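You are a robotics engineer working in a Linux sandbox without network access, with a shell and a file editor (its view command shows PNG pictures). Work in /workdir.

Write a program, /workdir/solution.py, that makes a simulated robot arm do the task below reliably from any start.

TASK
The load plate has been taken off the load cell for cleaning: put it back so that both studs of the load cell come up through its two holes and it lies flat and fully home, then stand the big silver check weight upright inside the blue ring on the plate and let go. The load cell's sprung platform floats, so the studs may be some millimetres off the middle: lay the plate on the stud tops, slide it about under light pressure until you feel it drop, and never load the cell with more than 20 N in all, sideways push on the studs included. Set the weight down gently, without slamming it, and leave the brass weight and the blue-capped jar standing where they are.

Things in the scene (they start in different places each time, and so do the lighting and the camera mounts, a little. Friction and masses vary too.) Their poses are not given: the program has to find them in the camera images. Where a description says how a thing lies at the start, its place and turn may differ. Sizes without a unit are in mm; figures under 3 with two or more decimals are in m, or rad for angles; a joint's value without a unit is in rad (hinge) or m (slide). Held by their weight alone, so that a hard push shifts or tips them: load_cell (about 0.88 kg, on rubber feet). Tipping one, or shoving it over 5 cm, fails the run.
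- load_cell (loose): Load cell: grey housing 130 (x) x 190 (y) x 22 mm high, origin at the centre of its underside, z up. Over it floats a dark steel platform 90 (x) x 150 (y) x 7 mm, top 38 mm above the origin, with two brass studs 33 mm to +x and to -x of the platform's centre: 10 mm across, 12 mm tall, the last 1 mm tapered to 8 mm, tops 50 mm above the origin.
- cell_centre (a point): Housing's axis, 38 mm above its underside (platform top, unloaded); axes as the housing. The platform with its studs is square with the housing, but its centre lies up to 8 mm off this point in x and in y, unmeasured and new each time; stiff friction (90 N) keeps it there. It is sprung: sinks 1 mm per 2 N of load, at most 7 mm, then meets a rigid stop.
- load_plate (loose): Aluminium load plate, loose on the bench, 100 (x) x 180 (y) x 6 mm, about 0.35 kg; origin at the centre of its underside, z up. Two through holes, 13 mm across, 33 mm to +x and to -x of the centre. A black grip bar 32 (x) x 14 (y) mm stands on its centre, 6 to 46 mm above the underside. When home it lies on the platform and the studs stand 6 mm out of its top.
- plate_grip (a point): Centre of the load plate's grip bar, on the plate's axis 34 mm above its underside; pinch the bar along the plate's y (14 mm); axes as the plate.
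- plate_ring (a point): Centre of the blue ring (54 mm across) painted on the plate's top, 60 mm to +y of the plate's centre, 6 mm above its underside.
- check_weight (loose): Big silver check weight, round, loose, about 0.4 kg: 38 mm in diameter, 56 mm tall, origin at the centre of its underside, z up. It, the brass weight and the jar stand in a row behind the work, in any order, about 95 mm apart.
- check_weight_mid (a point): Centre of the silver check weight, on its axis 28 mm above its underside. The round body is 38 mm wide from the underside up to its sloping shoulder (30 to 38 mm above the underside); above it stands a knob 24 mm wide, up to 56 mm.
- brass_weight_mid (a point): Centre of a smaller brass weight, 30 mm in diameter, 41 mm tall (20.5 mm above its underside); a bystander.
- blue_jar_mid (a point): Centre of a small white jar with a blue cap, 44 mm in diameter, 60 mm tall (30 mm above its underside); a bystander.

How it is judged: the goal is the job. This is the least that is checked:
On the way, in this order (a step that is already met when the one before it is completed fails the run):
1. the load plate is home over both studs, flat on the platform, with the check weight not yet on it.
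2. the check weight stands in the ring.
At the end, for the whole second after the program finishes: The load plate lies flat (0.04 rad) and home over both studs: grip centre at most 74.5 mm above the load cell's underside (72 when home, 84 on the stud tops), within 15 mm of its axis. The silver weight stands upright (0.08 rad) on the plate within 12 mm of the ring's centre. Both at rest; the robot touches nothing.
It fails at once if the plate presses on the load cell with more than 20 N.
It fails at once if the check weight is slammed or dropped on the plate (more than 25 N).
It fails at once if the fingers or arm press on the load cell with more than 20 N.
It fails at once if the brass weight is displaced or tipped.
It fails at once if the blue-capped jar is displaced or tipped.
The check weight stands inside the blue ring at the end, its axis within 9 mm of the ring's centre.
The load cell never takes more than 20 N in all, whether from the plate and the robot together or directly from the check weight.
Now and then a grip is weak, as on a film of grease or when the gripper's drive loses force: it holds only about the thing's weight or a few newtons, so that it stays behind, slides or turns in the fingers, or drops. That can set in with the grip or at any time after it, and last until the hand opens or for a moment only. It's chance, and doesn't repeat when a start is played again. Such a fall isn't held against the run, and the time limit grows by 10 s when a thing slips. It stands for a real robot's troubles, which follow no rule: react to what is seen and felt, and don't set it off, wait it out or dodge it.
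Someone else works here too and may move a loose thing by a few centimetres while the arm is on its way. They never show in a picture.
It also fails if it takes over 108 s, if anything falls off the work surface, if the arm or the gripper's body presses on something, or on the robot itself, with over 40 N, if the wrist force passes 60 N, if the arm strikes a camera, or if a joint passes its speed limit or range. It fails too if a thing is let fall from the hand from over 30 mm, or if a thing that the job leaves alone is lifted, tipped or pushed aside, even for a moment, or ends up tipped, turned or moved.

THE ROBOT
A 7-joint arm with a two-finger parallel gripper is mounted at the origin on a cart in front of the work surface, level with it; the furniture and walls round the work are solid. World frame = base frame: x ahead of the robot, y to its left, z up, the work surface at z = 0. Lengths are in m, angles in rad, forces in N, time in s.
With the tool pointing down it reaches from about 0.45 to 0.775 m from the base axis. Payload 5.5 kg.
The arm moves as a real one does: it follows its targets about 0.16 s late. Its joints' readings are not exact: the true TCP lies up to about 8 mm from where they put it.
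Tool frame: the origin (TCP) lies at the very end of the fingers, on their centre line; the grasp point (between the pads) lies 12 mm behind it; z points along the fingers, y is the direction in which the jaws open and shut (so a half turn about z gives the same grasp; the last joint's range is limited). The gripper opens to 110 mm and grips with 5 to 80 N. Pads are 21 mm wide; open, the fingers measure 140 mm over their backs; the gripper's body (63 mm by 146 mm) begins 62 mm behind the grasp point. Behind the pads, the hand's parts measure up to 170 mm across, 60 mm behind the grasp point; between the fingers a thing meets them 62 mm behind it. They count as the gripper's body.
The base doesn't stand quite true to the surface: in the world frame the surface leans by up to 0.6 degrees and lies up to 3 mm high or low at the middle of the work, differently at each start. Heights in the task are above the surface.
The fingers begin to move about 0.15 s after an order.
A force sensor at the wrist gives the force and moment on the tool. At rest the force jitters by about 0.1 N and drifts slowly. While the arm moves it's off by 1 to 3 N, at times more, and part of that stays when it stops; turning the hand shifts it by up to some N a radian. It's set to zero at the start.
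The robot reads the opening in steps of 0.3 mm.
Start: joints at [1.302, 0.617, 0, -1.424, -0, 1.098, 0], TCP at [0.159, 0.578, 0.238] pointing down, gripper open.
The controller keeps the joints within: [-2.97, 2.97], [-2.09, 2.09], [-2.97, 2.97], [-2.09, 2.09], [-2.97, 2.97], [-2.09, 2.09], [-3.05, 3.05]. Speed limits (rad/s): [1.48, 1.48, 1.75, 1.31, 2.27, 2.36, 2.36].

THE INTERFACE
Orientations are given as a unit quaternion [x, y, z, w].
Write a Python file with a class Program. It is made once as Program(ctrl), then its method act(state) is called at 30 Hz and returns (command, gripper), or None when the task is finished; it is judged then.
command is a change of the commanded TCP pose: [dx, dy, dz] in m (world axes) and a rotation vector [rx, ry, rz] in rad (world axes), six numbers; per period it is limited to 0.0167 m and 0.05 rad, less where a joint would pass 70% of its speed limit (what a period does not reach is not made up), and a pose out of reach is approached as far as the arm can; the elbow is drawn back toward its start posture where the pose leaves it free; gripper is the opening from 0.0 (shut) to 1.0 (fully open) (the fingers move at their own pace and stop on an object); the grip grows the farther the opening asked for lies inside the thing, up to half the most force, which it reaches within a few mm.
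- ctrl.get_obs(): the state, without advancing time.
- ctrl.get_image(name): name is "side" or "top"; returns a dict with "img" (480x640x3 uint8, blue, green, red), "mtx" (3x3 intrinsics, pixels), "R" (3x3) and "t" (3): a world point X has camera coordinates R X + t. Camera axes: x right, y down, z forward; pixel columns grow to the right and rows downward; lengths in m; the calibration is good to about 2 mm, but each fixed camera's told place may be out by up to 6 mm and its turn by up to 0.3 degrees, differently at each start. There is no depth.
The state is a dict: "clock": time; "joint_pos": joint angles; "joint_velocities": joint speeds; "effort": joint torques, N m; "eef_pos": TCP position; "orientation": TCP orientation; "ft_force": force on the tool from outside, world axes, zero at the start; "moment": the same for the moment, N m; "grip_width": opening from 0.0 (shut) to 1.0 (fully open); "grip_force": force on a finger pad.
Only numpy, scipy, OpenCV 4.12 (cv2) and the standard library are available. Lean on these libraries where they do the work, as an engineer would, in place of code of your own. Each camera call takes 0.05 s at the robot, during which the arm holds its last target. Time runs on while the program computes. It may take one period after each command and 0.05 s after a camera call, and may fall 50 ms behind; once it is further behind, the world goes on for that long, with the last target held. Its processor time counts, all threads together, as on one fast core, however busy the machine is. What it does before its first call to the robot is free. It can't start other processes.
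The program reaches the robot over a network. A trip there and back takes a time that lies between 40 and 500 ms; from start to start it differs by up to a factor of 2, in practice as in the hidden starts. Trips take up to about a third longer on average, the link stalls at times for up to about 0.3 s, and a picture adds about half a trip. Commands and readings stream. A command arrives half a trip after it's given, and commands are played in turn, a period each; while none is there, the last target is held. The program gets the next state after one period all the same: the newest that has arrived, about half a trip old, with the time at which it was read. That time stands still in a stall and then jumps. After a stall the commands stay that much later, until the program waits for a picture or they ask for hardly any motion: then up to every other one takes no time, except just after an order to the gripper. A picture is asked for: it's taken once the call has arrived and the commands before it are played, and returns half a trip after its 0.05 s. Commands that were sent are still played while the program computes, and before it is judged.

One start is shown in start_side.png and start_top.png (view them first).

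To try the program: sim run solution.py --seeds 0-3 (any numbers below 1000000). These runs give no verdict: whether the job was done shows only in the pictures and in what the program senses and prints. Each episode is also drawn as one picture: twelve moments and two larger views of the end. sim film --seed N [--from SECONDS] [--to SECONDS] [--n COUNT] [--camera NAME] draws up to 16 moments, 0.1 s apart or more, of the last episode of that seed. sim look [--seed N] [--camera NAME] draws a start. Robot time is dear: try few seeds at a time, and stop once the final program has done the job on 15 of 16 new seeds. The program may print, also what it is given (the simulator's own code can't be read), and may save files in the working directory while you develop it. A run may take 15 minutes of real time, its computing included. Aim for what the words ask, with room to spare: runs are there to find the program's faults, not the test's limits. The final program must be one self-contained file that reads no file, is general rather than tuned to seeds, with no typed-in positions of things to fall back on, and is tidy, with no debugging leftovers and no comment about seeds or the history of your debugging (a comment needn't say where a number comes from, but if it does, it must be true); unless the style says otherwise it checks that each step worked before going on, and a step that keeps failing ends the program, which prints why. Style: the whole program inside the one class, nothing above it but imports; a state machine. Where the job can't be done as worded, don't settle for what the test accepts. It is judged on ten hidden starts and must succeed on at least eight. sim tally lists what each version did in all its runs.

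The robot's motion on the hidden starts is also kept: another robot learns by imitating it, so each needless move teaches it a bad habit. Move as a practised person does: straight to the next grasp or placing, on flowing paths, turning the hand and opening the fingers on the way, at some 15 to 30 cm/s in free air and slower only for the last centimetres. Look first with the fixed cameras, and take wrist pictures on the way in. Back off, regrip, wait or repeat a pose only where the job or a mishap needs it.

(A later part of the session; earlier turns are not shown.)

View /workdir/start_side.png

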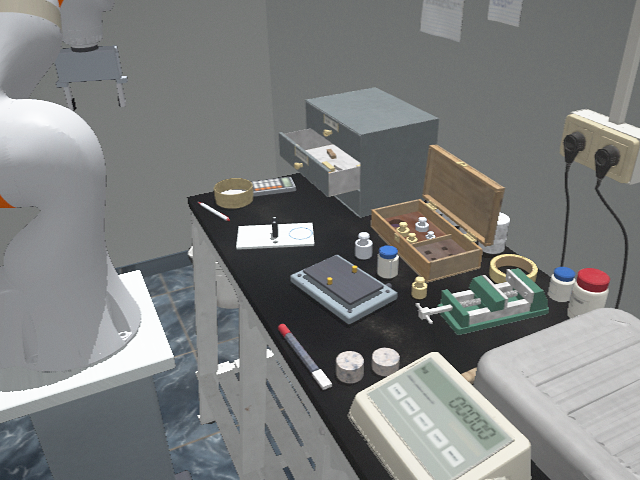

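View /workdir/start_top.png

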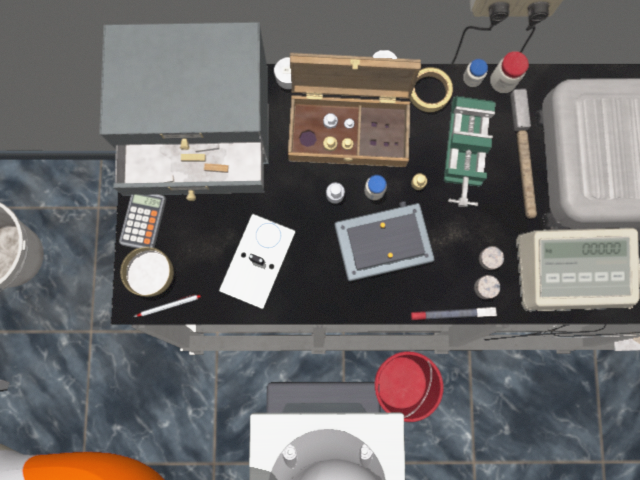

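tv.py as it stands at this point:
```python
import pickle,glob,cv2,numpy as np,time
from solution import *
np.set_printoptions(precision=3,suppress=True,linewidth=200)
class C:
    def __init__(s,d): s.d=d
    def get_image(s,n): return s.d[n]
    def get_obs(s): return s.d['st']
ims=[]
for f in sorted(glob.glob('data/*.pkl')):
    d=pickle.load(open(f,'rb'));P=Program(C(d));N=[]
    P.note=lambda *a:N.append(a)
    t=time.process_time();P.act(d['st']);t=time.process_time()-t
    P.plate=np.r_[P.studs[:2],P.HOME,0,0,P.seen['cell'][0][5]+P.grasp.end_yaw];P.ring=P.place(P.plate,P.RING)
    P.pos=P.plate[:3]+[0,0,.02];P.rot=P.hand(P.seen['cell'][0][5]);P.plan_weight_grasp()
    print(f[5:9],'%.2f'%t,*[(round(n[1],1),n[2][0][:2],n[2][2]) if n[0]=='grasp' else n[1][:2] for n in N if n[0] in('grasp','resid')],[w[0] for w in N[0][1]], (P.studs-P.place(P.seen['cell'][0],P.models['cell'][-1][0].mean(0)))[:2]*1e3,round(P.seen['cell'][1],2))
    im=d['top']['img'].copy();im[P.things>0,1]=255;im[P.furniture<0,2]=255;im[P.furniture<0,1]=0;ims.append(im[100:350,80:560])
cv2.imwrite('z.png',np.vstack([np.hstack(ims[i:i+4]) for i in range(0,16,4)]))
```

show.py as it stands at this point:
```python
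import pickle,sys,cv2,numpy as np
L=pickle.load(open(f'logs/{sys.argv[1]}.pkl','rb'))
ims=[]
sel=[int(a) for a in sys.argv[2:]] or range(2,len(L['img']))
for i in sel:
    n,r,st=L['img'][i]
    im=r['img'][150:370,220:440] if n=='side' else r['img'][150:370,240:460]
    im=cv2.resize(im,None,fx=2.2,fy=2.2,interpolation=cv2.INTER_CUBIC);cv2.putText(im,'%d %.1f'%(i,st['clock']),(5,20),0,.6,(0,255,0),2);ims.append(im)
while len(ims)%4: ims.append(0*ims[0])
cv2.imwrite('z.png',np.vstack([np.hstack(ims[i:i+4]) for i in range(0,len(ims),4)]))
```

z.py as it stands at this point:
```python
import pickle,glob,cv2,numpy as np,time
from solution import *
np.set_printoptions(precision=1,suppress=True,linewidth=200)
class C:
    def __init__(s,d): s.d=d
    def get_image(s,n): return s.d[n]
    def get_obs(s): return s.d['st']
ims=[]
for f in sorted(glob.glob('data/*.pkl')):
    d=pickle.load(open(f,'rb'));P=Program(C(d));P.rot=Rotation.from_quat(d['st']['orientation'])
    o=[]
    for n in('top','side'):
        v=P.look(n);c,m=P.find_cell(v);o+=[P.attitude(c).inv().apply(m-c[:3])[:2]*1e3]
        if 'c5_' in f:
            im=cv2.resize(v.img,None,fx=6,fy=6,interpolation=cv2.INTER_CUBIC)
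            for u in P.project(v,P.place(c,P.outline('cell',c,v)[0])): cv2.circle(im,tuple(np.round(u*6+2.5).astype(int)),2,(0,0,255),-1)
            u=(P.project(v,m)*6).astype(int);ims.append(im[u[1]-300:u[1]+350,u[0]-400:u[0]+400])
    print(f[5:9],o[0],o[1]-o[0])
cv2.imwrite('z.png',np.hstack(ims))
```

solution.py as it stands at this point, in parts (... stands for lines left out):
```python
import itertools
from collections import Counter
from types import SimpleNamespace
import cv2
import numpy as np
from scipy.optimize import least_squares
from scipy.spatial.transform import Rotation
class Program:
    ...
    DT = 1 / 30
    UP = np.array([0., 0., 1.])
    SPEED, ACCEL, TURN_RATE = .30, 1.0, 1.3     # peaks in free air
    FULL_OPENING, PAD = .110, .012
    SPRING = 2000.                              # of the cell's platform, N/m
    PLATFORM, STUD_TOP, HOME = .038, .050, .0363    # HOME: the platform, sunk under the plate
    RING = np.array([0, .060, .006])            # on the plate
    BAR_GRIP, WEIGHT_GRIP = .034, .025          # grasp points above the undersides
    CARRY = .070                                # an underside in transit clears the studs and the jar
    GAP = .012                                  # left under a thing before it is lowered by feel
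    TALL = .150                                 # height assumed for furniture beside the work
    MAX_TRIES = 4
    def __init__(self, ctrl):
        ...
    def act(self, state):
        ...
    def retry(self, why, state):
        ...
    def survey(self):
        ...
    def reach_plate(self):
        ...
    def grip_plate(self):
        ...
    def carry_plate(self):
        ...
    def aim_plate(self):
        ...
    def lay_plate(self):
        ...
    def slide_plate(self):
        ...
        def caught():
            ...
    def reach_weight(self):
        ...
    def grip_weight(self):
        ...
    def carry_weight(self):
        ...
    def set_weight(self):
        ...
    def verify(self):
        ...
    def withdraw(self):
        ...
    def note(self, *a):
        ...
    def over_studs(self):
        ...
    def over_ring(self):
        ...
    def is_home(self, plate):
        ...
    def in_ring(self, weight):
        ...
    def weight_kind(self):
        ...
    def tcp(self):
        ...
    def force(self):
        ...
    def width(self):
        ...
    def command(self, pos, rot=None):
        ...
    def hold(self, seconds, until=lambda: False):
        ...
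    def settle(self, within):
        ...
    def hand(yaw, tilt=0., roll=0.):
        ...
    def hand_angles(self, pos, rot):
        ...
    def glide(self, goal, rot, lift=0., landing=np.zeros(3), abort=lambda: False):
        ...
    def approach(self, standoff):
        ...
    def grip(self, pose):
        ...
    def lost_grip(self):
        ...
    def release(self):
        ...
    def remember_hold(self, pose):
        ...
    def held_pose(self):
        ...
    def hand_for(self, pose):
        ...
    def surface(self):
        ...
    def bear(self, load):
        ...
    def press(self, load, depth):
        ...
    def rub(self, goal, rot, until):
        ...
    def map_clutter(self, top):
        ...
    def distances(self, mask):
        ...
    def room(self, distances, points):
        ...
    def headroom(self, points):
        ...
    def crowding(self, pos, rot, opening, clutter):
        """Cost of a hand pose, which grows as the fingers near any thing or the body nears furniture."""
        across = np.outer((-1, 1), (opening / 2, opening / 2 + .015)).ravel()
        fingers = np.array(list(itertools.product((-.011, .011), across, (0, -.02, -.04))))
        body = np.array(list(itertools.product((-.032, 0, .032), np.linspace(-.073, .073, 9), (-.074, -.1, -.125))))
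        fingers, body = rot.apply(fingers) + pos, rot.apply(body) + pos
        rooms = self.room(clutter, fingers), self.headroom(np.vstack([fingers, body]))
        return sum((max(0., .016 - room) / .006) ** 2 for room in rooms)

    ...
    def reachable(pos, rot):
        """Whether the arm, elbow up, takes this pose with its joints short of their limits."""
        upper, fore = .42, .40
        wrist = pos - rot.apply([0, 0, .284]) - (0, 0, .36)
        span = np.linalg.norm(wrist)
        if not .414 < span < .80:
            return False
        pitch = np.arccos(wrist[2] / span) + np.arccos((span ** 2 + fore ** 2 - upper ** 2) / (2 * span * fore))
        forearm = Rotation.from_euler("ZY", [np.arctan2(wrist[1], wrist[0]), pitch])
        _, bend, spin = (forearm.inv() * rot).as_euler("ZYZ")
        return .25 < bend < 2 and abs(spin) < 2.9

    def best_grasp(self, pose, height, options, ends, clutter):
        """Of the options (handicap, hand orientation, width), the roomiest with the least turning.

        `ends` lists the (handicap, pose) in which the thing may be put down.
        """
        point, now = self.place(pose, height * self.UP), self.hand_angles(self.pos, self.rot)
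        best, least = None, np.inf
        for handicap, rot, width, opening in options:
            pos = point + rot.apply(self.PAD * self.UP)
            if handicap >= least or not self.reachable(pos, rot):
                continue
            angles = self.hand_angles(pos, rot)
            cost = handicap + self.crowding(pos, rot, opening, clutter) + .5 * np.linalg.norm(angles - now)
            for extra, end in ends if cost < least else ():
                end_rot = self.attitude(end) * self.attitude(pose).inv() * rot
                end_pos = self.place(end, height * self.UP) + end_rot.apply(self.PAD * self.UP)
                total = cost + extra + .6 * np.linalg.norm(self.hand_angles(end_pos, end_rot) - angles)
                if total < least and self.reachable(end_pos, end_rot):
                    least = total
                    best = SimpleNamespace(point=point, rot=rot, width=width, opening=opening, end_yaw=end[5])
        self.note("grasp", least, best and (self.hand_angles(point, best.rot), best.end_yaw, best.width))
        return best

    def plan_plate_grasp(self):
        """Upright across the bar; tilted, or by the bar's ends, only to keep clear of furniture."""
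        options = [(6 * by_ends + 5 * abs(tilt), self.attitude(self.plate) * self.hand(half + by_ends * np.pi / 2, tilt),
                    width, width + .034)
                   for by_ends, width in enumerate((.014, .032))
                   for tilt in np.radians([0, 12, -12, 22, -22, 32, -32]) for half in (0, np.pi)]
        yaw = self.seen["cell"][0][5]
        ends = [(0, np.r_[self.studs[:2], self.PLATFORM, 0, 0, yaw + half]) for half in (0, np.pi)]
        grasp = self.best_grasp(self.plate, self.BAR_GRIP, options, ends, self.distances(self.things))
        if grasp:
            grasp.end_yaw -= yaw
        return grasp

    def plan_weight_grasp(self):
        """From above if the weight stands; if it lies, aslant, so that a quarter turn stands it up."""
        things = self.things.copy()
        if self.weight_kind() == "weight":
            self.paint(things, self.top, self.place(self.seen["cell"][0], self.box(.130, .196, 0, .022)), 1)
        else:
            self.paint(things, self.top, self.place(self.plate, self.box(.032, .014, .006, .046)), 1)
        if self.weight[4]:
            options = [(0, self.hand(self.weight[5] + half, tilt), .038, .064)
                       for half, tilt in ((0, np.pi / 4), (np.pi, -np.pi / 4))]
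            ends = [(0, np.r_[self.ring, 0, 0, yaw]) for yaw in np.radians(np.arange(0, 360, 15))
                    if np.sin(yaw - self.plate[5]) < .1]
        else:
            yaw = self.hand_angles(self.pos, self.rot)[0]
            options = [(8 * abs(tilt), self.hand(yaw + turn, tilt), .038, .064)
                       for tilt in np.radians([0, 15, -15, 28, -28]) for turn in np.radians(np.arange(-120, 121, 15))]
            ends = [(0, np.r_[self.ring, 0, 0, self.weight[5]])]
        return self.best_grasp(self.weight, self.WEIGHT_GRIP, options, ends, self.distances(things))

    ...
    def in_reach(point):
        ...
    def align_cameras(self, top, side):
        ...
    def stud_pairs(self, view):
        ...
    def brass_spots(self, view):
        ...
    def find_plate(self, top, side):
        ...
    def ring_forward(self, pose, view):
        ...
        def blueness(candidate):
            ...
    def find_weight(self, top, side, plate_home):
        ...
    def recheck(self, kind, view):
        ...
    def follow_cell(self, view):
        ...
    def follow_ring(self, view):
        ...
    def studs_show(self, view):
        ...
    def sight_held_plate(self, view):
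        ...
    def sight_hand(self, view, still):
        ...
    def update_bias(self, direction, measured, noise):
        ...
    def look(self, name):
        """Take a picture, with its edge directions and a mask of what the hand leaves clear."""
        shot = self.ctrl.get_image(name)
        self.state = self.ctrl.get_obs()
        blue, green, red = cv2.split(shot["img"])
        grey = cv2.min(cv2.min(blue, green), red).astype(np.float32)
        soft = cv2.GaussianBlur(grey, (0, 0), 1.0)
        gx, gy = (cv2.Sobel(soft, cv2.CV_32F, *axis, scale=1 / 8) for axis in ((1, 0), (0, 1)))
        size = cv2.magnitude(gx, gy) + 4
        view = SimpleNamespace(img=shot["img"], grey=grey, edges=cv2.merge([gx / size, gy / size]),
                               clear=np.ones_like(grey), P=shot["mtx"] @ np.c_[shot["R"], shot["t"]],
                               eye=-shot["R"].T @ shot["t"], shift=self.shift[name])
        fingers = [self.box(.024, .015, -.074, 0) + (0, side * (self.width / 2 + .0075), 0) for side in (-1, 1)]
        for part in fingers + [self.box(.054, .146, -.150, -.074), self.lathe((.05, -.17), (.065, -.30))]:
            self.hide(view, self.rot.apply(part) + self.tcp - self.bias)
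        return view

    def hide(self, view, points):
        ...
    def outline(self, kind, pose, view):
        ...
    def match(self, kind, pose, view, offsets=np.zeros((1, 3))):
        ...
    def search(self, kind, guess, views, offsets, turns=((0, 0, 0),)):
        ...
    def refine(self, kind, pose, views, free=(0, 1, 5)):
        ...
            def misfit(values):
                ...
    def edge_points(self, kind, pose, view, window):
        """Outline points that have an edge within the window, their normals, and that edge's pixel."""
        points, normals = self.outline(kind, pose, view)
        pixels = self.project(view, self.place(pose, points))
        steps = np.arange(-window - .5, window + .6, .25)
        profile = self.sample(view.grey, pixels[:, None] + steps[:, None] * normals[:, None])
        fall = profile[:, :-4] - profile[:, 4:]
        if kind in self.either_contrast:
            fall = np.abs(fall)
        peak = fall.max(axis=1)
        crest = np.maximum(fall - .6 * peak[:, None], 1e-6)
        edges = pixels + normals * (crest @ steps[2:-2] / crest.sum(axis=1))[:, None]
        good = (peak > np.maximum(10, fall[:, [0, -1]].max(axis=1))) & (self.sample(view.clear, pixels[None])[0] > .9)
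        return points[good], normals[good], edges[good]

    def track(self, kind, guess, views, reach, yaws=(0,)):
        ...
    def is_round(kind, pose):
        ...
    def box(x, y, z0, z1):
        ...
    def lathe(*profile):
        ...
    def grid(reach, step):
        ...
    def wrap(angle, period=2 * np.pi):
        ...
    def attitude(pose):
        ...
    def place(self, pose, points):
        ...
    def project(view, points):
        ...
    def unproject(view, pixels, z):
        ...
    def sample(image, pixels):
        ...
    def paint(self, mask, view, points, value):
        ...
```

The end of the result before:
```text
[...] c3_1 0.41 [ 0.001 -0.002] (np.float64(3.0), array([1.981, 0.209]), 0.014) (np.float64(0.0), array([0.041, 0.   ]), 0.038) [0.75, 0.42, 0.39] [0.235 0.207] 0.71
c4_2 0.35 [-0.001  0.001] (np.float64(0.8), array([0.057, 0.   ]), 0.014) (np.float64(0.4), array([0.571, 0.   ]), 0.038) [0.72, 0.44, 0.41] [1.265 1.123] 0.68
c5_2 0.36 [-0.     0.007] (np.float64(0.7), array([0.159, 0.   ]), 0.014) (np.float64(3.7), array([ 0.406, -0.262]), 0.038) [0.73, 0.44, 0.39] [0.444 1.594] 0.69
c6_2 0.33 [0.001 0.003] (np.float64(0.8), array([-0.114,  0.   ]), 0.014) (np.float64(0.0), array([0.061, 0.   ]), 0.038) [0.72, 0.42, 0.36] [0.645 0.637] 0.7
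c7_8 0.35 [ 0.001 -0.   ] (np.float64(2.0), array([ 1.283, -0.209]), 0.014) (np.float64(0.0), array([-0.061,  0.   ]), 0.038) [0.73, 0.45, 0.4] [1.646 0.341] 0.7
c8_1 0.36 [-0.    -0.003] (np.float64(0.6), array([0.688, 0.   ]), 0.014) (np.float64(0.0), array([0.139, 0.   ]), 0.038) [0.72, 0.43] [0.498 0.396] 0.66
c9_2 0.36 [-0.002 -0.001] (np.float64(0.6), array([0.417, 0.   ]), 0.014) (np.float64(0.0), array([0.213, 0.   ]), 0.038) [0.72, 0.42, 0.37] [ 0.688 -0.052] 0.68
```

```bash
cd /workdir; python3 - <<'E'
s=open('solution.py').read()
def rep(a,b,n=1):
    global s
    assert s.count(a)>=1,a
    s=s.replace(a,b)
rep("/ .006) ** 2 for room","/ .006) ** 3 for room")
rep("abs(spin) < 2.9","abs(spin) < 2.97")
rep('''pose, height, options, ends, clutter):
        """Of the options (handicap, hand orientation, width), the roomiest with the least turning.
''','''pose, options, ends, clutter):
        """Of the options (handicap, spot on the thing, hand, width, opening), the roomiest with least turning.
''')
rep('''        point, now = self.place(pose, height * self.UP), self.hand_angles(self.pos, self.rot)
        best, least = None, np.inf
        for handicap, rot, width, opening in options:
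''','''        now = self.hand_angles(self.pos, self.rot)
        best, least = None, np.inf
        for handicap, spot, rot, width, opening in sorted(options, key=lambda option: option[0]):
            if handicap >= least:
                break
            point = self.place(pose, spot)
''')
rep("if handicap >= least or not self.reachable","if not self.reachable")
rep("self.place(end, height * self.UP)","self.place(end, spot)")
rep('''        options = [(6 * by_ends + 5 * abs(tilt), self.attitude(self.plate) * self.hand(half + by_ends * np.pi / 2, tilt),
                    width, width + .034)
                   for by_ends, width in enumerate((.014, .032))
''','''        options = [(handicap + 5 * abs(tilt), (along, 0, self.BAR_GRIP),
                    self.attitude(self.plate) * self.hand(yaw + half, tilt), width, width + .034)
                   for handicap, along, yaw, width in ((0, 0, 0, .014), (1.5, .006, 0, .014), (1.5, -.006, 0, .014),
                                                       (7, 0, np.pi / 2, .032))
''')
rep("self.plate, self.BAR_GRIP, options","self.plate, options")
rep("self.weight, self.WEIGHT_GRIP, options","self.weight, options")
rep("[(0, self.hand(self.weight[5]","[(0, (-.004, 0, self.WEIGHT_GRIP), self.hand(self.weight[5]")
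rep("[(8 * abs(tilt), self.hand","[(8 * abs(tilt), (0, 0, self.WEIGHT_GRIP), self.hand")
rep("(self.hand_angles(point, best.rot), best","(self.hand_angles(best.point, best.rot), best")
open('solution.py','w').write(s)
E
python3 tv.py | cut -c1-150; cat solution.py devtail.py > dev.py; time sim run dev.py --seeds 0,2,3,4
```

```text
c0_1 0.37 [ 0.    -0.001] (np.float64(0.9), array([-0.079,  0.   ]), 0.014) (np.float64(0.3), array([-0.304,  0.   ]), 0.038) [0.76, 0.46, 0.4] [ 0.50
c10_ 0.34 [-0.001  0.003] (np.float64(0.7), array([-0.123,  0.   ]), 0.014) (np.float64(0.0), array([-0.182,  0.   ]), 0.038) [0.75, 0.43, 0.4] [-0.17
c11_ 0.32 [-0.001  0.001] (np.float64(0.6), array([0.826, 0.   ]), 0.014) (np.float64(0.1), array([-0.07,  0.  ]), 0.038) [0.67, 0.43, 0.4] [ 0.145 -0
c12_ 0.36 [-0.002 -0.005] (np.float64(0.8), array([0.101, 0.   ]), 0.014) (np.float64(1.7), array([-1.206,  0.   ]), 0.038) [0.7, 0.43, 0.38] [0.667 0
c13_ 0.32 [0. 0.] (np.float64(1.2), array([1.578, 0.   ]), 0.014) (np.float64(0.8), array([-1.695,  0.   ]), 0.038) [0.73, 0.44, 0.38] [0.716 0.663] 0
c14_ 0.35 [ 0.    -0.004] (np.float64(0.6), array([0.214, 0.   ]), 0.014) (np.float64(3.1), array([-0.332, -0.262]), 0.038) [0.73, 0.45, 0.41] [ 0.41 
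c15_ 0.39 [0.003 0.001] (np.float64(0.9), array([0.583, 0.   ]), 0.014) (np.float64(0.5), array([0.807, 0.   ]), 0.038) [0.76, 0.44, 0.39] [ 0.362 -0.
c1_2 0.43 [-0.     0.003] (np.float64(5.3), array([ 0.501, -0.209]), 0.014) (np.float64(4.6), array([0.277, 0.   ]), 0.038) [0.66, 0.43, 0.38] [-0.785
c2_2 0.41 [0.001 0.002] (np.float64(0.8), array([0.091, 0.   ]), 0.014) (np.float64(0.0), array([-0.204,  0.   ]), 0.038) [0.72, 0.45, 0.4] [-0.851  0
c3_1 0.39 [ 0.001 -0.002] (np.float64(2.9), array([1.981, 0.209]), 0.014) (np.float64(0.0), array([0.041, 0.   ]), 0.038) [0.75, 0.42, 0.39] [0.235 0.
c4_2 0.36 [-0.001  0.001] (np.float64(0.8), array([0.057, 0.   ]), 0.014) (np.float64(0.4), array([0.571, 0.   ]), 0.038) [0.72, 0.44, 0.41] [1.265 1.
c5_2 0.36 [-0.     0.007] (np.float64(0.7), array([0.159, 0.   ]), 0.014) (np.float64(4.0), array([ 0.406, -0.262]), 0.038) [0.73, 0.44, 0.39] [0.444 
c6_2 0.34 [0.001 0.003] (np.float64(0.8), array([-0.114,  0.   ]), 0.014) (np.float64(0.0), array([0.061, 0.   ]), 0.038) [0.72, 0.42, 0.36] [0.645 0.
c7_8 0.35 [ 0.001 -0.   ] (np.float64(2.0), array([ 1.283, -0.209]), 0.014) (np.float64(0.0), array([-0.061,  0.   ]), 0.038) [0.73, 0.45, 0.4] [1.646
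c8_1 0.36 [-0.    -0.003] (np.float64(0.6), array([0.688, 0.   ]), 0.014) (np.float64(0.0), array([0.139, 0.   ]), 0.038) [0.72, 0.43] [0.498 0.396] 0
c9_2 0.35 [-0.002 -0.001] (np.float64(0.6), array([0.417, 0.   ]), 0.014) (np.float64(0.0), array([0.213, 0.   ]), 0.038) [0.72, 0.42, 0.37] [ 0.688 -
seed 0: ran (36.8 s, 0.61 s of it while the program computed)
  peaks (forces smoothed over 0.04 s; joint_speed as a share of its limit): {'wrist_N': 5.51, 'joint_speed': 0.69}
  printed:
       0.53 weights [(0.66, 'weight', array([ 0.6422, -0.0495,  0.    ,  0.    ,  0.    ,  0.    ])), (0.43, 'weight', array([ 0.4136, -0.3467,  0.    ,  0.    ,  0.    ,  0.    ])), (0.38, 'weight', array([ 0.4753, -0.3557,  0.    ,  0.    ,  0.    ,  0.    ]))]
       0.53 survey [ 0.4911 -0.0623  0.044 ] [ 0.5775  0.1423  0.     -0.     -0.     -2.6408] [ 0.6408 -0.0498  0.      0.      0.      0.    ] False
       0.53 resid [-0.      0.0029  0.      0.      0.      0.0014]
       0.53 grasp 5.296 (array([ 0.5008, -0.2094,  0.    ]), np.float64(2.8951244726738965), 0.014)
    0.53 reach_plate
       4.31 hand -0.0057 -0.0071 0.4215
       4.31 recheck cell [-0.0005  0.0001  0.      0.      0.      0.0062] 0.6787 0.7397
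       4.31 recheck plate [ 0.0002 -0.0002  0.      0.      0.      0.0018] 0.6871 0.7349
    4.31 grip_plate
       5.62 grip 0.0138 33.4543 [-0.005   0.0022  0.    ]
    5.62 carry_plate
    7.28 aim_plate
       7.91 held [-0.0008 -0.0012  0.      0.      0.     -0.0027] 0.6319 0.0113 0.6358
       7.91 recheck cell [-0.0004  0.0011  0.      0.      0.     -0.0051] 0.5081 0.7397
       7.91 wide cell [-0.0004  0.0011  0.      0.      0.     -0.005 ] 0.5084
    8.25 lay_plate
       11.03 contact -0.0126 [ 0.0001 -0.0009  0.      0.      0.     -0.0019] 0.554 True [-1.6388  0.053   8.004 ]
       11.03 hand -0.0053 0.0012 0.5777
       11.39 grasp 4.5571 (array([0.2798, 0.    , 0.    ]), np.float64(0.0), 0.038)
    11.39 reach_weight
       13.32 hand -0.0045 -0.0046 0.4466
       13.32 recheck plate [-0.0001 -0.0003  0.      0.      0.      0.006 ] 0.5999 0.554
       13.32 recheck weight [-0.0002 -0.0007  0.      0.      0.      0.    ] 0.5151 0.5739
    13.32 grip_weight
       14.72 grip 0.0362 40.0003 [-0.0032  0.0038  0.    ]
    14.72 carry_weight
    16.40 set_weight
       17.12 recheck plate [-0.0005 -0.0003  0.      0.      0.      0.0111] 0.4963 0.554
       18.67 set True -0.0118 [-1.1873 -0.096   4.7766]
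    19.75 verify
       20.26 final [-0.0049 -0.0043  0.      0.      0.      0.    ] 0.4463
    20.3 s: the weight stands off the ring's centre.
       20.26 grasp 0.1309 (array([0.5416, 0.    , 0.    ]), np.float64(0.0), 0.038)
    20.26 reach_weight
       20.92 hand -0.0038 -0.0016 0.4531
       20.92 recheck plate [-0.0013 -0.0035  0.      0.      0.      0.0168] 0.5359 0.554
       20.92 wide plate [-0.0013 -0.0036  0.      0.      0.      0.0167] 0.5366
       20.92 recheck cell [0.0002 0.0007 0.     0.     0.     0.0002] 0.57 0.7397
       20.92 recheck weight on plate [0. 0. 0. 0. 0. 0.] 0.0 0.4463
       20.92 wide weight on plate [-0.0632 -0.0306  0.      0.      0.      0.    ] 0.4562
    20.9 s: the weight has moved.
       20.92 grasp 0.0 (array([0.5416, 0.    , 0.    ]), np.float64(0.0), 0.038)
       22.13 hand -0.0088 -0.0014 0.5452
       22.13 recheck plate [ 0.0001 -0.0002  0.      0.      0.     -0.0125] 0.7183 0.5366
       22.13 recheck weight on plate [0.0029 0.0075 0.     0.     0.     0.    ] 0.2414 0.4562
       22.13 wide weight on plate [0.0601 0.0214 0.     0.     0.     0.    ] 0.4423
    22.1 s: the weight has moved.
       22.13 grasp 0.0 (array([0.5416, 0.    , 0.    ]), np.float64(0.0), 0.038)
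       23.14 hand 0.0004 0.004 0.5261
       23.14 recheck plate [-0.0001 -0.0001  0.      0.      0.     -0.0029] 0.5365 0.5366
       23.14 recheck weight on plate [0.0019 0.0048 0.     0.     0.     0.    ] 0.3792 0.4423
       23.14 wide weight on plate [0.0258 0.0722 0.     0.     0.     0.    ] 0.5249
    23.1 s: the weight has moved.
       23.14 grasp 0.3217 (array([0.5416, 0.    , 0.    ]), np.float64(0.0), 0.038)
       24.38 hand -0.0052 0.0052 0.5253
       24.38 recheck plate [ 0.0002  0.0002  0.      0.      0.     -0.0091] 0.5495 0.5366
       24.38 recheck weight on plate [0.0009 0.0011 0.     0.     0.     0.    ] 0.4525 0.5249
    24.38 grip_weight
       25.82 grip 0.0301 39.9405 [-0.0034  0.0028  0.0001]
    26.2 s: the grip on the weight missed.
       26.21 grasp 0.3217 (array([0.5416, 0.    , 0.    ]), np.float64(0.0), 0.038)
    26.21 reach_weight
       27.35 hand -0.0052 0.0017 0.5059
       27.35 recheck plate [ 0.0007 -0.0009  0.      0.      0.      0.0008] 0.5469 0.5366
       27.35 recheck weight on plate [0.0018 0.0006 0.     0.     0.     0.    ] 0.4382 0.5249
    27.35 grip_weight
       28.75 grip 0.0301 40.029 [-0.0041  0.0031  0.0001]
    29.4 s: the grip on the weight missed.
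       29.35 grasp 0.3217 (array([0.5416, 0.    , 0.    ]), np.float64(0.0), 0.038)
    29.35 reach_weight
       30.49 hand -0.0051 0.0079 0.5056
       30.49 recheck plate [ 0.0008 -0.0005  0.      0.      0.      0.0078] 0.5378 0.5366
       30.49 recheck weight on plate [0.0022 0.0011 0.     0.     0.     0.    ] 0.4366 0.5249
    30.49 grip_weight
       32.02 grip 0.0301 39.9796 [-0.0041  0.0032  0.0001]
    32.5 s: the grip on the weight missed.
       32.49 grasp 0.3217 (array([0.5416, 0.    , 0.    ]), np.float64(0.0), 0.038)
    32.49 reach_weight
       33.52 hand -0.0051 0.0078 0.5062
       33.52 recheck plate [ 0.001  -0.0002  0.      0.      0.      0.0082] 0.5359 0.5366
       33.52 recheck weight on plate [0.002  0.0011 0.     0.     0.     0.    ] 0.4473 0.5249
    33.52 grip_weight
       34.92 grip 0.0301 40.089 [-0.0041  0.0032  0.0001]
    Giving up: the grip on the weight missed (4 times).
    log 24557
seed 2: ran (11.37 s, 0.82 s of it while the program computed)
  peaks (forces smoothed over 0.04 s; joint_speed as a share of its limit): {'wrist_N': 5.17, 'joint_speed': 0.34}; upsets: ['load_plate was moved 19 mm at 2.9 s']
  printed:
       0.55 weights [(0.72, 'weight', array([ 0.6296, -0.0328,  0.    ,  0.    ,  0.    ,  0.    ])), (0.45, 'weight', array([ 0.4179, -0.3428,  0.    ,  0.    ,  0.    ,  0.    ])), (0.4, 'weight', array([ 0.4795, -0.3528,  0.    ,  0.    ,  0.    ,  0.    ]))]
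       0.55 survey [ 0.494  -0.0281  0.044 ] [0.4552 0.1882 0.     0.     0.     0.0907] [ 0.63   -0.0342  0.      0.      0.      0.    ] False
       0.55 resid [0.0011 0.0022 0.     0.     0.     0.0007]
       0.55 grasp 0.7827 (array([0.0907, 0.    , 0.    ]), np.float64(-0.2043419251201204), 0.014)
    0.55 reach_plate
       3.80 hand -0.007 -0.0136 0.4365
       3.80 recheck cell [-0.001   0.0005  0.      0.      0.      0.0021] 0.4944 0.6847
       3.80 recheck plate [-0.0074 -0.0059  0.      0.      0.      0.0592] 0.1443 0.7664
       3.80 wide plate [ 0.0163 -0.005   0.      0.      0.     -0.0041] 0.6764
    3.8 s: the plate has moved.
       3.80 grasp 0.1766 (array([0.0866, 0.    , 0.    ]), np.float64(-0.2043419251201204), 0.014)
       4.59 hand -0.0028 -0.0046 0.4333
       4.59 recheck cell [-0.001   0.0004  0.      0.      0.      0.0028] 0.4951 0.6847
       4.59 recheck plate [ 0.0001 -0.0005  0.      0.      0.      0.0058] 0.6971 0.6764
    4.59 grip_plate
       5.99 grip 0.0138 39.8975 [-0.0036  0.0008  0.    ]
    5.99 carry_plate
    7.62 aim_plate
       8.30 held [-0.0023  0.0006  0.      0.      0.     -0.001 ] 0.6249 -0.0208 0.6013
       8.30 recheck cell [ 0.0001  0.0004  0.      0.      0.     -0.0007] 0.488 0.6847
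       8.30 wide cell [ 0.0001  0.0005  0.      0.      0.     -0.0014] 0.4883
    8.3 s: the load cell is not under the plate.
       8.79 held [-0.     -0.0002  0.      0.      0.     -0.    ] 0.6206 -0.0214 0.6015
       8.79 recheck cell [ 0.0001  0.0004  0.      0.      0.     -0.0009] 0.4875 0.6847
       8.79 wide cell [ 0.0001  0.0003  0.      0.      0.     -0.0012] 0.4881
    8.8 s: the load cell is not under the plate.
       9.28 held [ 0.     -0.      0.      0.      0.      0.0015] 0.6254 -0.0185 0.6026
       9.28 recheck cell [ 0.0001  0.0003  0.      0.      0.     -0.0005] 0.4893 0.6847
       9.28 wide cell [ 0.0001  0.0003  0.      0.      0.     -0.0019] 0.4894
    9.3 s: the load cell is not under the plate.
       9.82 held [-0.      0.      0.      0.      0.     -0.0011] 0.6254 -0.0184 0.6029
       9.82 recheck cell [ 0.0001  0.0005  0.      0.      0.     -0.0005] 0.4891 0.6847
       9.82 wide cell [ 0.0001  0.0005  0.      0.      0.     -0.0012] 0.4881
    Giving up: the load cell is not under the plate (4 times).
    log 29198
seed 3: ran (12.25 s, 1.32 s of it while the program computed)
  peaks (forces smoothed over 0.04 s; joint_speed as a share of its limit): {'wrist_N': 4.68, 'joint_speed': 0.36}; upsets: ['load_plate was moved 25 mm at 2.4 s']
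  printed:
       0.35 weights [(0.75, 'weight', array([0.6401, 0.0291, 0.    , 0.    , 0.    , 0.    ])), (0.42, 'weight', array([ 0.4138, -0.3521,  0.    ,  0.    ,  0.    ,  0.    ])), (0.39, 'weight', array([ 0.4752, -0.363 ,  0.    ,  0.    ,  0.    ,  0.    ]))]
       0.35 survey [ 0.5069 -0.0884  0.044 ] [0.5156 0.1352 0.     0.     0.     1.9808] [0.6383 0.0293 0.     0.     0.     0.    ] False
       0.35 resid [ 0.0011 -0.0023  0.      0.      0.      0.002 ]
       0.35 grasp 2.8724 (array([1.9808, 0.2094, 0.    ]), np.float64(0.04103505974776622), 0.014)
    0.35 reach_plate
       3.82 hand -0.0075 -0.0064 0.3574
       3.82 recheck cell [ 0.     -0.      0.      0.      0.      0.0001] 0.7079 0.7051
       3.82 recheck plate [-0.0016 -0.0018  0.      0.      0.      0.0234] 0.1253 0.7569
       3.82 wide plate [-0.0123  0.0212  0.      0.      0.      0.0084] 0.6194
    3.8 s: the plate has moved.
       3.82 grasp 1.2737 (array([1.9892, 0.    , 0.    ]), np.float64(0.04103505974776622), 0.014)
       4.87 hand -0.0103 -0.0009 0.3734
       4.87 recheck cell [ 0.     -0.      0.      0.      0.     -0.0004] 0.7083 0.7051
       4.87 recheck plate [-0.     -0.0001  0.      0.      0.     -0.0025] 0.6273 0.6194
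    4.87 grip_plate
       6.08 grip 0.0138 39.9901 [-0.0089  0.0034  0.    ]
    6.08 carry_plate
    8.84 aim_plate
       9.39 held [ 0.     -0.006   0.      0.     -0.0698  0.    ] 0.5867 -0.0062 0.5974
       9.39 recheck cell [0.0001 0.001  0.     0.     0.     0.0011] 0.3994 0.7051
       9.39 wide cell [0.0001 0.001  0.     0.     0.     0.0011] 0.3994
    9.4 s: the load cell is not under the plate.
       9.86 held [ 0.     -0.003   0.      0.     -0.0698  0.    ] 0.5908 -0.0064 0.6009
       9.86 recheck cell [ 0.0002  0.0009  0.      0.      0.     -0.0005] 0.3981 0.7051
       9.86 wide cell [ 0.0002  0.0009  0.      0.      0.     -0.0005] 0.3981
    9.9 s: the load cell is not under the plate.
       10.28 held [ 0.     -0.003   0.      0.     -0.0698  0.    ] 0.5894 -0.0134 0.6133
       10.28 recheck cell [0.0001 0.001  0.     0.     0.     0.0006] 0.3982 0.7051
       10.28 wide cell [0.0001 0.001  0.     0.     0.     0.0006] 0.3982
    10.3 s: the load cell is not under the plate.
       10.70 held [ 0.     -0.003   0.      0.     -0.0698  0.    ] 0.591 -0.0085 0.6034
       10.70 recheck cell [0.0001 0.0009 0.     0.     0.     0.0011] 0.399 0.7051
       10.70 wide cell [0.0001 0.0009 0.     0.     0.     0.0011] 0.399
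    Giving up: the load cell is not under the plate (4 times).
    log 19851
seed 4: ran (11.22 s, 0.78 s of it while the program computed)
  peaks (forces smoothed over 0.04 s; joint_speed as a share of its limit): {'wrist_N': 4.48, 'joint_speed': 0.38}
  printed:
       0.50 weights [(0.72, 'weight', array([0.5945, 0.0312, 0.    , 0.    , 0.    , 0.    ])), (0.44, 'weight', array([ 0.4098, -0.3444,  0.    ,  0.    ,  0.    ,  0.    ])), (0.41, 'weight', array([ 0.47  , -0.3554,  0.    ,  0.    ,  0.    ,  0.    ]))]
       0.50 survey [ 0.5371 -0.116   0.044 ] [0.4492 0.1266 0.     0.     0.     0.0566] [0.5937 0.0312 0.     0.     0.     0.    ] False
       0.50 resid [-0.0011  0.0008  0.      0.      0.      0.0039]
       0.50 grasp 0.7854 (array([0.0566, 0.    , 0.    ]), np.float64(-0.21452413054715658), 0.014)
    0.50 reach_plate
       3.94 hand -0.0009 -0.0049 0.4314
       3.94 recheck cell [-0.      0.      0.      0.      0.     -0.0001] 0.6813 0.6768
       3.94 recheck plate [-0.0003  0.0004  0.      0.      0.     -0.0014] 0.7491 0.8241
    3.94 grip_plate
       5.54 grip 0.0138 25.5939 [-0.0008  0.0003  0.    ]
    5.54 carry_plate
    7.34 aim_plate
       8.23 held [-0.0039 -0.005   0.      0.      0.     -0.0057] 0.7081 0.0014 0.7082
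       8.23 recheck cell [0.0005 0.0009 0.     0.     0.     0.0097] 0.4673 0.6768
       8.23 wide cell [0.0005 0.0009 0.     0.     0.     0.0097] 0.4673
    8.2 s: the load cell is not under the plate.
       8.68 held [-0.0001 -0.      0.      0.      0.      0.0004] 0.7065 -0.0004 0.7071
       8.68 recheck cell [0.001  0.0008 0.     0.     0.     0.0037] 0.4629 0.6768
       8.68 wide cell [0.001  0.0008 0.     0.     0.     0.0037] 0.4629
    8.7 s: the load cell is not under the plate.
       9.15 held [ 0.     -0.      0.      0.      0.      0.0002] 0.7069 0.0006 0.7073
       9.15 recheck cell [0.0004 0.001  0.     0.     0.     0.014 ] 0.4661 0.6768
       9.15 wide cell [0.0004 0.001  0.     0.     0.     0.014 ] 0.4661
    9.2 s: the load cell is not under the plate.
       9.60 held [ 0.     -0.      0.      0.      0.     -0.0001] 0.7074 0.0004 0.707
       9.60 recheck cell [0.     0.0013 0.     0.     0.     0.0161] 0.4684 0.6768
       9.60 wide cell [0.     0.0013 0.     0.     0.     0.0161] 0.4684
    Giving up: the load cell is not under the plate (4 times).
    log 21197
seed 0 drawn, picture: /workdir/pics/film_21_0.png
seed 2 drawn, picture: /workdir/pics/film_21_2.png
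seed 3 drawn, picture: /workdir/pics/film_21_3.png
seed 4 drawn, picture: /workdir/pics/film_21_4.png
4 run

real	1m51.912s
user	0m0.051s
sys	0m0.017s
```

```bash
cd /workdir; python3 show.py 24557 2 3 4 5 6 7 8 9; cp z.png z2.png; python3 - <<'E'
import pickle,cv2,numpy as np
ims=[]
for k,ii in ((29198,(2,4)),(19851,(2,4)),(21197,(2,3)),(24557,(11,12))):
  L=pickle.load(open(f'logs/{k}.pkl','rb'))
  for i in ii: ims.append(cv2.resize(L['img'][i][1]['img'][150:370,220:440],None,fx=2.2,fy=2.2,interpolation=cv2.INTER_CUBIC))
cv2.imwrite('z.png',np.vstack([np.hstack(ims[i:i+4]) for i in range(0,len(ims),4)]))
E
```

View /workdir/z2.png

View /workdir/z.png

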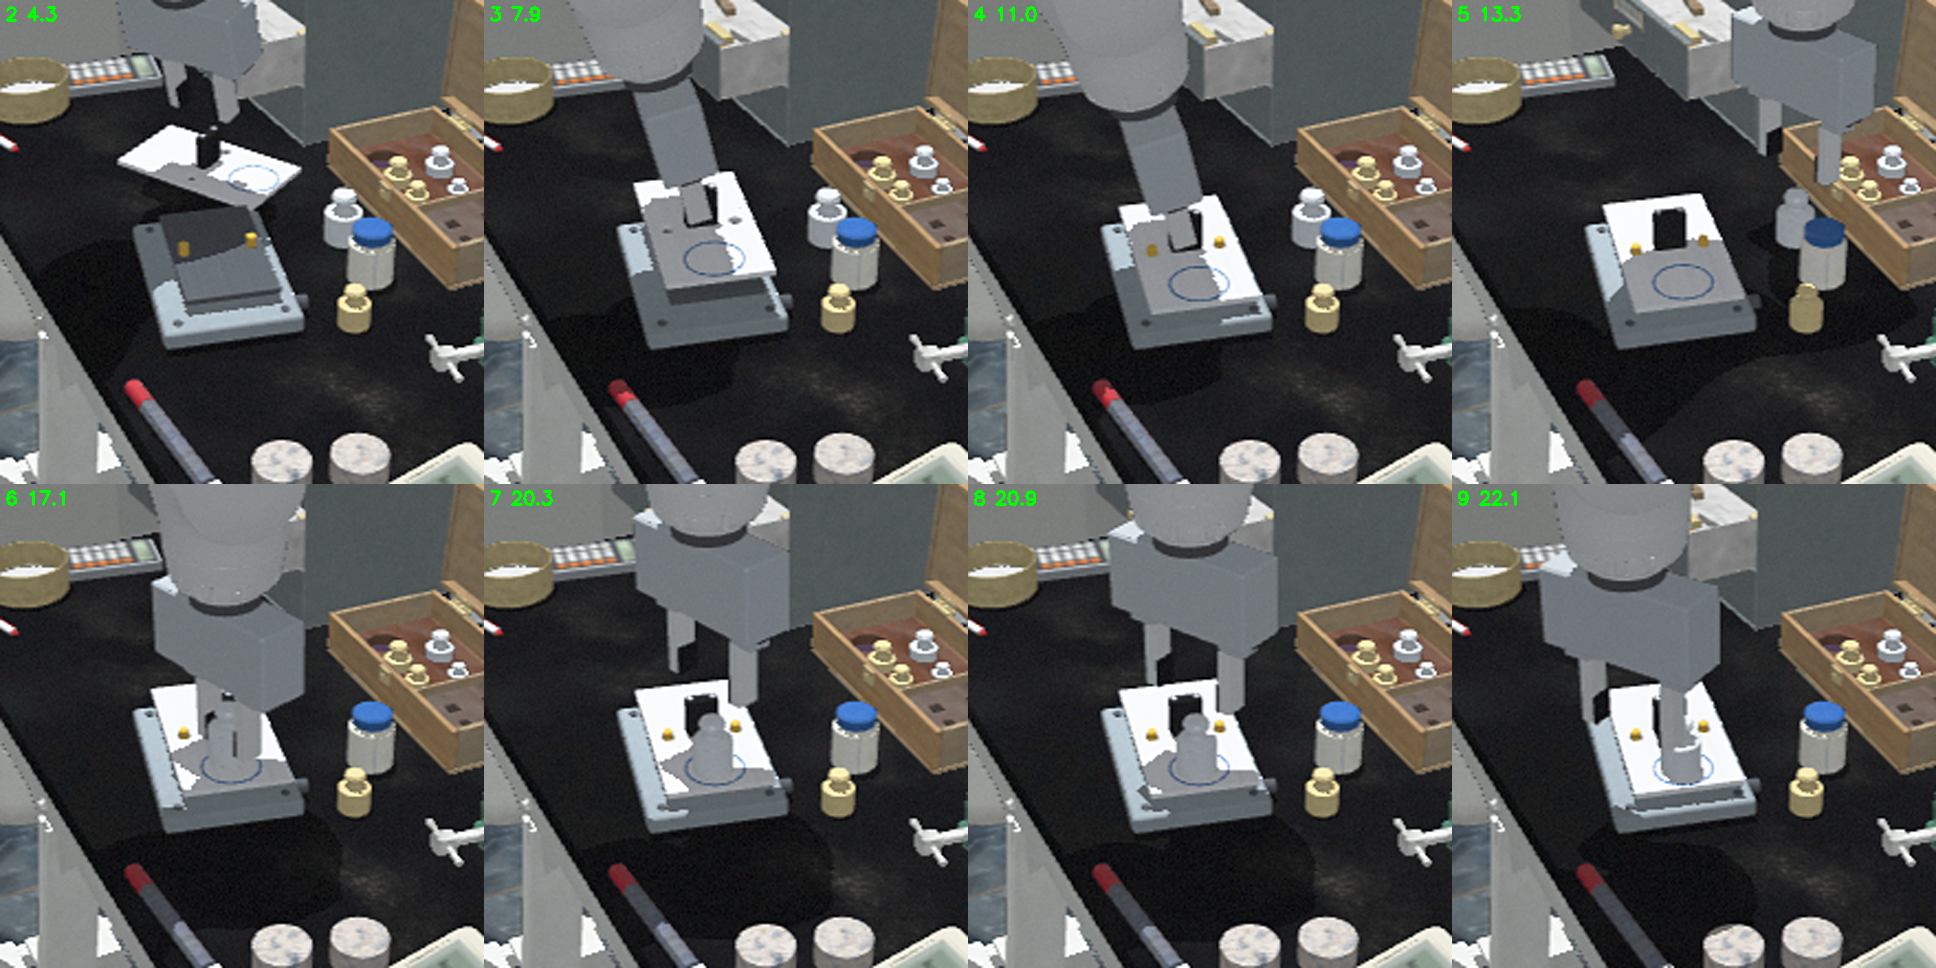

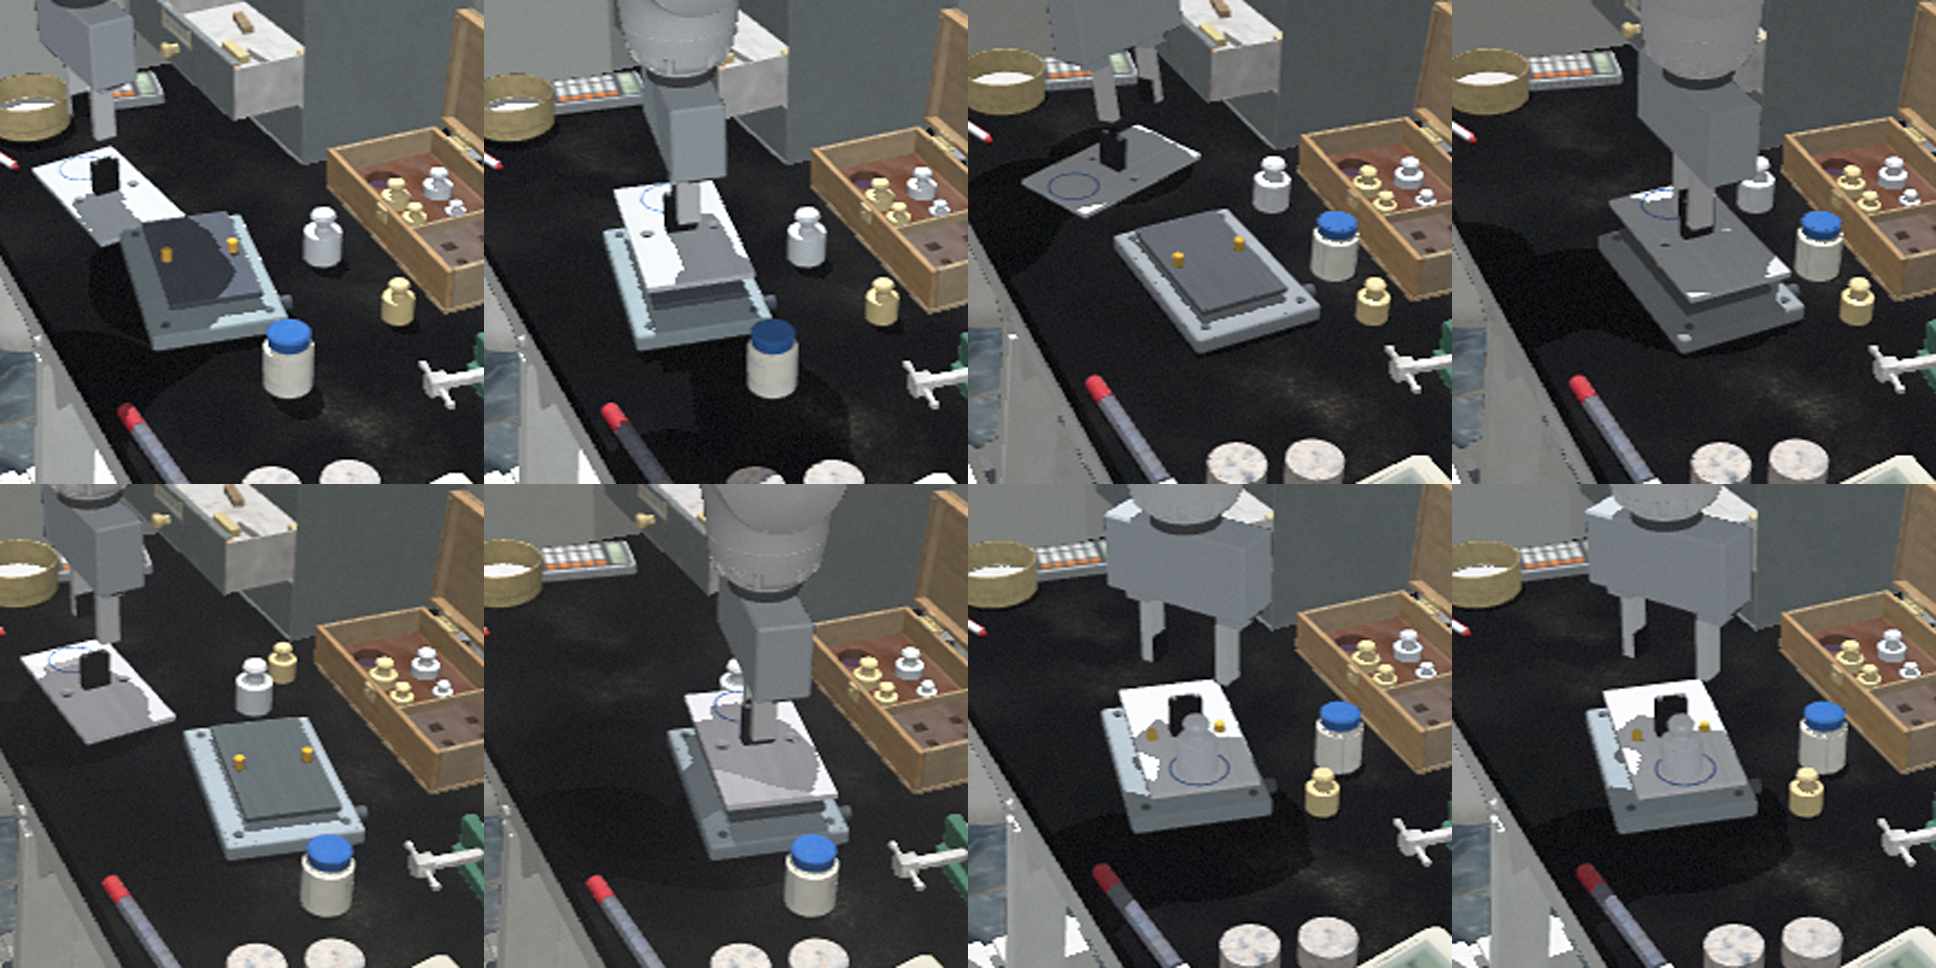

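```bash
cd /workdir; cat > z.py <<'E'
import pickle,glob,cv2,numpy as np,sys
import solution
np.set_printoptions(precision=1,suppress=True,linewidth=200)
src=open('solution.py').read()
class C:
    def get_image(s,n): return s.q.pop(0)[1]
    def get_obs(s): return s.st
for const,sig in ((4,1.),(2,1.),(1.2,1.),(1.5,.7)):
  g={};exec(src.replace('gy) + 4','gy) + %f'%const).replace('(0, 0), 1.0)','(0, 0), %f)'%sig).replace('maximum(10,','maximum(5,'),g);Rot=g['Rotation']
  print('const',const,sig)
  for k,cs,ws,wp in ((18288,(3,),(6,),(8,)),(24557,(3,),(5,),(7,8,12)),(29198,(2,4),(2,),()),(19851,(4,),(),()),(21197,(3,),(),())):
    L=pickle.load(open(f'logs/{k}.pkl','rb'));c=C();c.q=list(L['img'][:2]);c.st=L['img'][1][2];P=g['Program'](c);N=[];P.note=lambda *a:N.append(a);P.act(c.st)
    P.bias=L['vars']['bias']
    def view(i):
        c.q=[L['img'][i]];c.st=L['img'][i][2];P.rot=Rot.from_quat(c.st['orientation']);return P.look('side')
    def ev(kind,p,v,r=.069):
        G=P.grid(r,.003);s=P.match(kind,p,v,G);near=np.linalg.norm(G,axis=1)<.007
        q,m=P.refine(kind,p+np.r_[G[near][s[near].argmax()],0,0,0],[v])
        return '%s %.2f/%.2f%s'%(kind[0],m,s[np.linalg.norm(G,axis=1)>.012].max(),(q-p)[:2]*1e3)
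    o=['%.2f'%w[0] for w in N[0][1][:2]]
    for i in cs:
        v=view(i)
        if i>2: P.hide(v,P.place(np.r_[P.studs[:2],.062,0,0,P.seen['cell'][0][5]],P.models['plate'][0][0]))
        o.append(ev('cell',P.seen['cell'][0],v))
    for i in ws: o.append(ev('weight',P.seen['weight'][0],view(i)))
    for i in wp: o.append('P'+ev('weight on plate',np.r_[L['vars']['ring']-[0,0,.002],0,0,0],view(i),.024))
    print(k,*o)
E
python3 z.py; python3 - <<'E'
import pickle,numpy as np
L=pickle.load(open('/workdir/logs/24557.pkl','rb'))
lim=np.array([1.48,1.48,1.75,1.31,2.27,2.36,2.36])
for n,s,*_ in L['tr'][::3]:
    r=abs(s['joint_velocities'])/lim
    if r.max()>.5: print(n,round(s['clock'],1),r.round(2),s['joint_pos'].round(2))
print(np.array([s['joint_pos'] for n,s,*_ in L['tr']]).min(0))
E
```

```text
const 4 1.0
18288 0.76 0.46 c 0.50/0.40[ 0.4 -0. ] w 0.72/0.45[0.3 0.8] Pw 0.54/0.35[-3.2  1.4]
24557 0.66 0.43 c 0.51/0.47[-0.4  1.1] w 0.52/0.26[-0.1 -0.2] Pw 0.45/0.33[-3.5  1.2] Pw 0.48/0.33[-4.2 -0.2] Pw 0.30/0.30[-4.1 -2.6]
29198 0.72 0.45 c 0.49/0.45[-1.   0.5] c 0.49/0.46[0.1 0.2] w 0.71/0.45[-0. -0.]
19851 0.75 0.42 c 0.40/0.30[0.1 1. ]
21197 0.72 0.44 c 0.47/0.39[-0.  -0.2]
const 2 1.0
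18288 0.84 0.54 c 0.61/0.48[ 0.4 -0.1] w 0.79/0.51[0.3 0.8] Pw 0.64/0.43[-3.2  1.4]
24557 0.74 0.51 c 0.57/0.54[-0.4  1.1] w 0.60/0.32[-0.1 -0.2] Pw 0.54/0.39[-3.5  1.2] Pw 0.57/0.39[-4.2 -0.2] Pw 0.39/0.36[-4.1 -2.6]
29198 0.80 0.54 c 0.57/0.53[-1.   0.5] c 0.53/0.52[0.1 0.2] w 0.78/0.51[-0. -0.]
19851 0.84 0.50 c 0.47/0.34[0.1 1. ]
21197 0.81 0.53 c 0.58/0.48[-0.  -0.2]
const 1.2 1.0
18288 0.88 0.59 c 0.66/0.52[ 0.4 -0.1] w 0.82/0.55[0.3 0.8] Pw 0.69/0.47[-3.2  1.4]
24557 0.78 0.56 c 0.59/0.58[-0.4  1.1] w 0.64/0.36[-0.1 -0.2] Pw 0.59/0.45[-3.5  1.2] Pw 0.62/0.45[-4.2 -0.2] Pw 0.45/0.41[-4.1 -2.6]
29198 0.84 0.58 c 0.61/0.57[-1.   0.5] c 0.55/0.54[0.1 0.2] w 0.81/0.54[-0. -0.]
19851 0.88 0.55 c 0.50/0.38[0.1 1. ]
21197 0.85 0.58 c 0.64/0.53[-0.4 -0.5]
const 1.5 0.7
18288 0.86 0.53 c 0.65/0.52[ 0.4 -0. ] w 0.84/0.49[0.3 0.8] Pw 0.69/0.47[-3.2  1.4]
24557 0.76 0.49 c 0.56/0.56[-0.4  1.1] w 0.64/0.33[-0.1 -0.2] Pw 0.57/0.41[-4.6 -0.6] Pw 0.60/0.41[-4.4 -0.4] Pw 0.46/0.38[-4.1 -2.6]
29198 0.82 0.52 c 0.58/0.55[-1.   0.5] c 0.53/0.54[0.1 0.2] w 0.80/0.48[-0. -0.]
19851 0.86 0.48 c 0.49/0.36[0.1 1. ]
21197 0.83 0.52 c 0.62/0.51[-0.  -0.2]
reach_weight 12.4 [0.12 0.23 0.13 0.58 0.07 0.28 0.19] [-0.04  0.62 -0.08 -1.87  0.09  0.5  -0.08]
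reach_weight 12.5 [0.09 0.27 0.12 0.66 0.08 0.31 0.2 ] [-0.06  0.66 -0.05 -1.79  0.07  0.57 -0.13]
reach_weight 12.6 [0.06 0.29 0.1  0.69 0.08 0.31 0.2 ] [-0.07  0.7  -0.04 -1.7   0.06  0.65 -0.17]
reach_weight 12.7 [0.03 0.29 0.08 0.68 0.08 0.3  0.19] [-0.08  0.74 -0.02 -1.61  0.04  0.72 -0.22]
reach_weight 12.8 [0.01 0.27 0.07 0.62 0.07 0.27 0.16] [-0.08  0.78 -0.01 -1.53  0.02  0.79 -0.26]
carry_weight 15.8 [0.13 0.25 0.   0.52 0.   0.13 0.08] [-0.11  0.78  0.01 -1.51 -0.01  0.84 -0.38]
carry_weight 15.9 [0.15 0.25 0.   0.55 0.   0.15 0.09] [-0.13  0.75  0.01 -1.58 -0.    0.81 -0.4 ]
carry_weight 16.0 [0.16 0.24 0.   0.54 0.   0.15 0.1 ] [-0.15  0.72  0.01 -1.64 -0.    0.78 -0.42]
[-0.40448997  0.39904118 -0.21551147 -2.04476514 -0.0526993   0.24311846
 -0.86349364]
```

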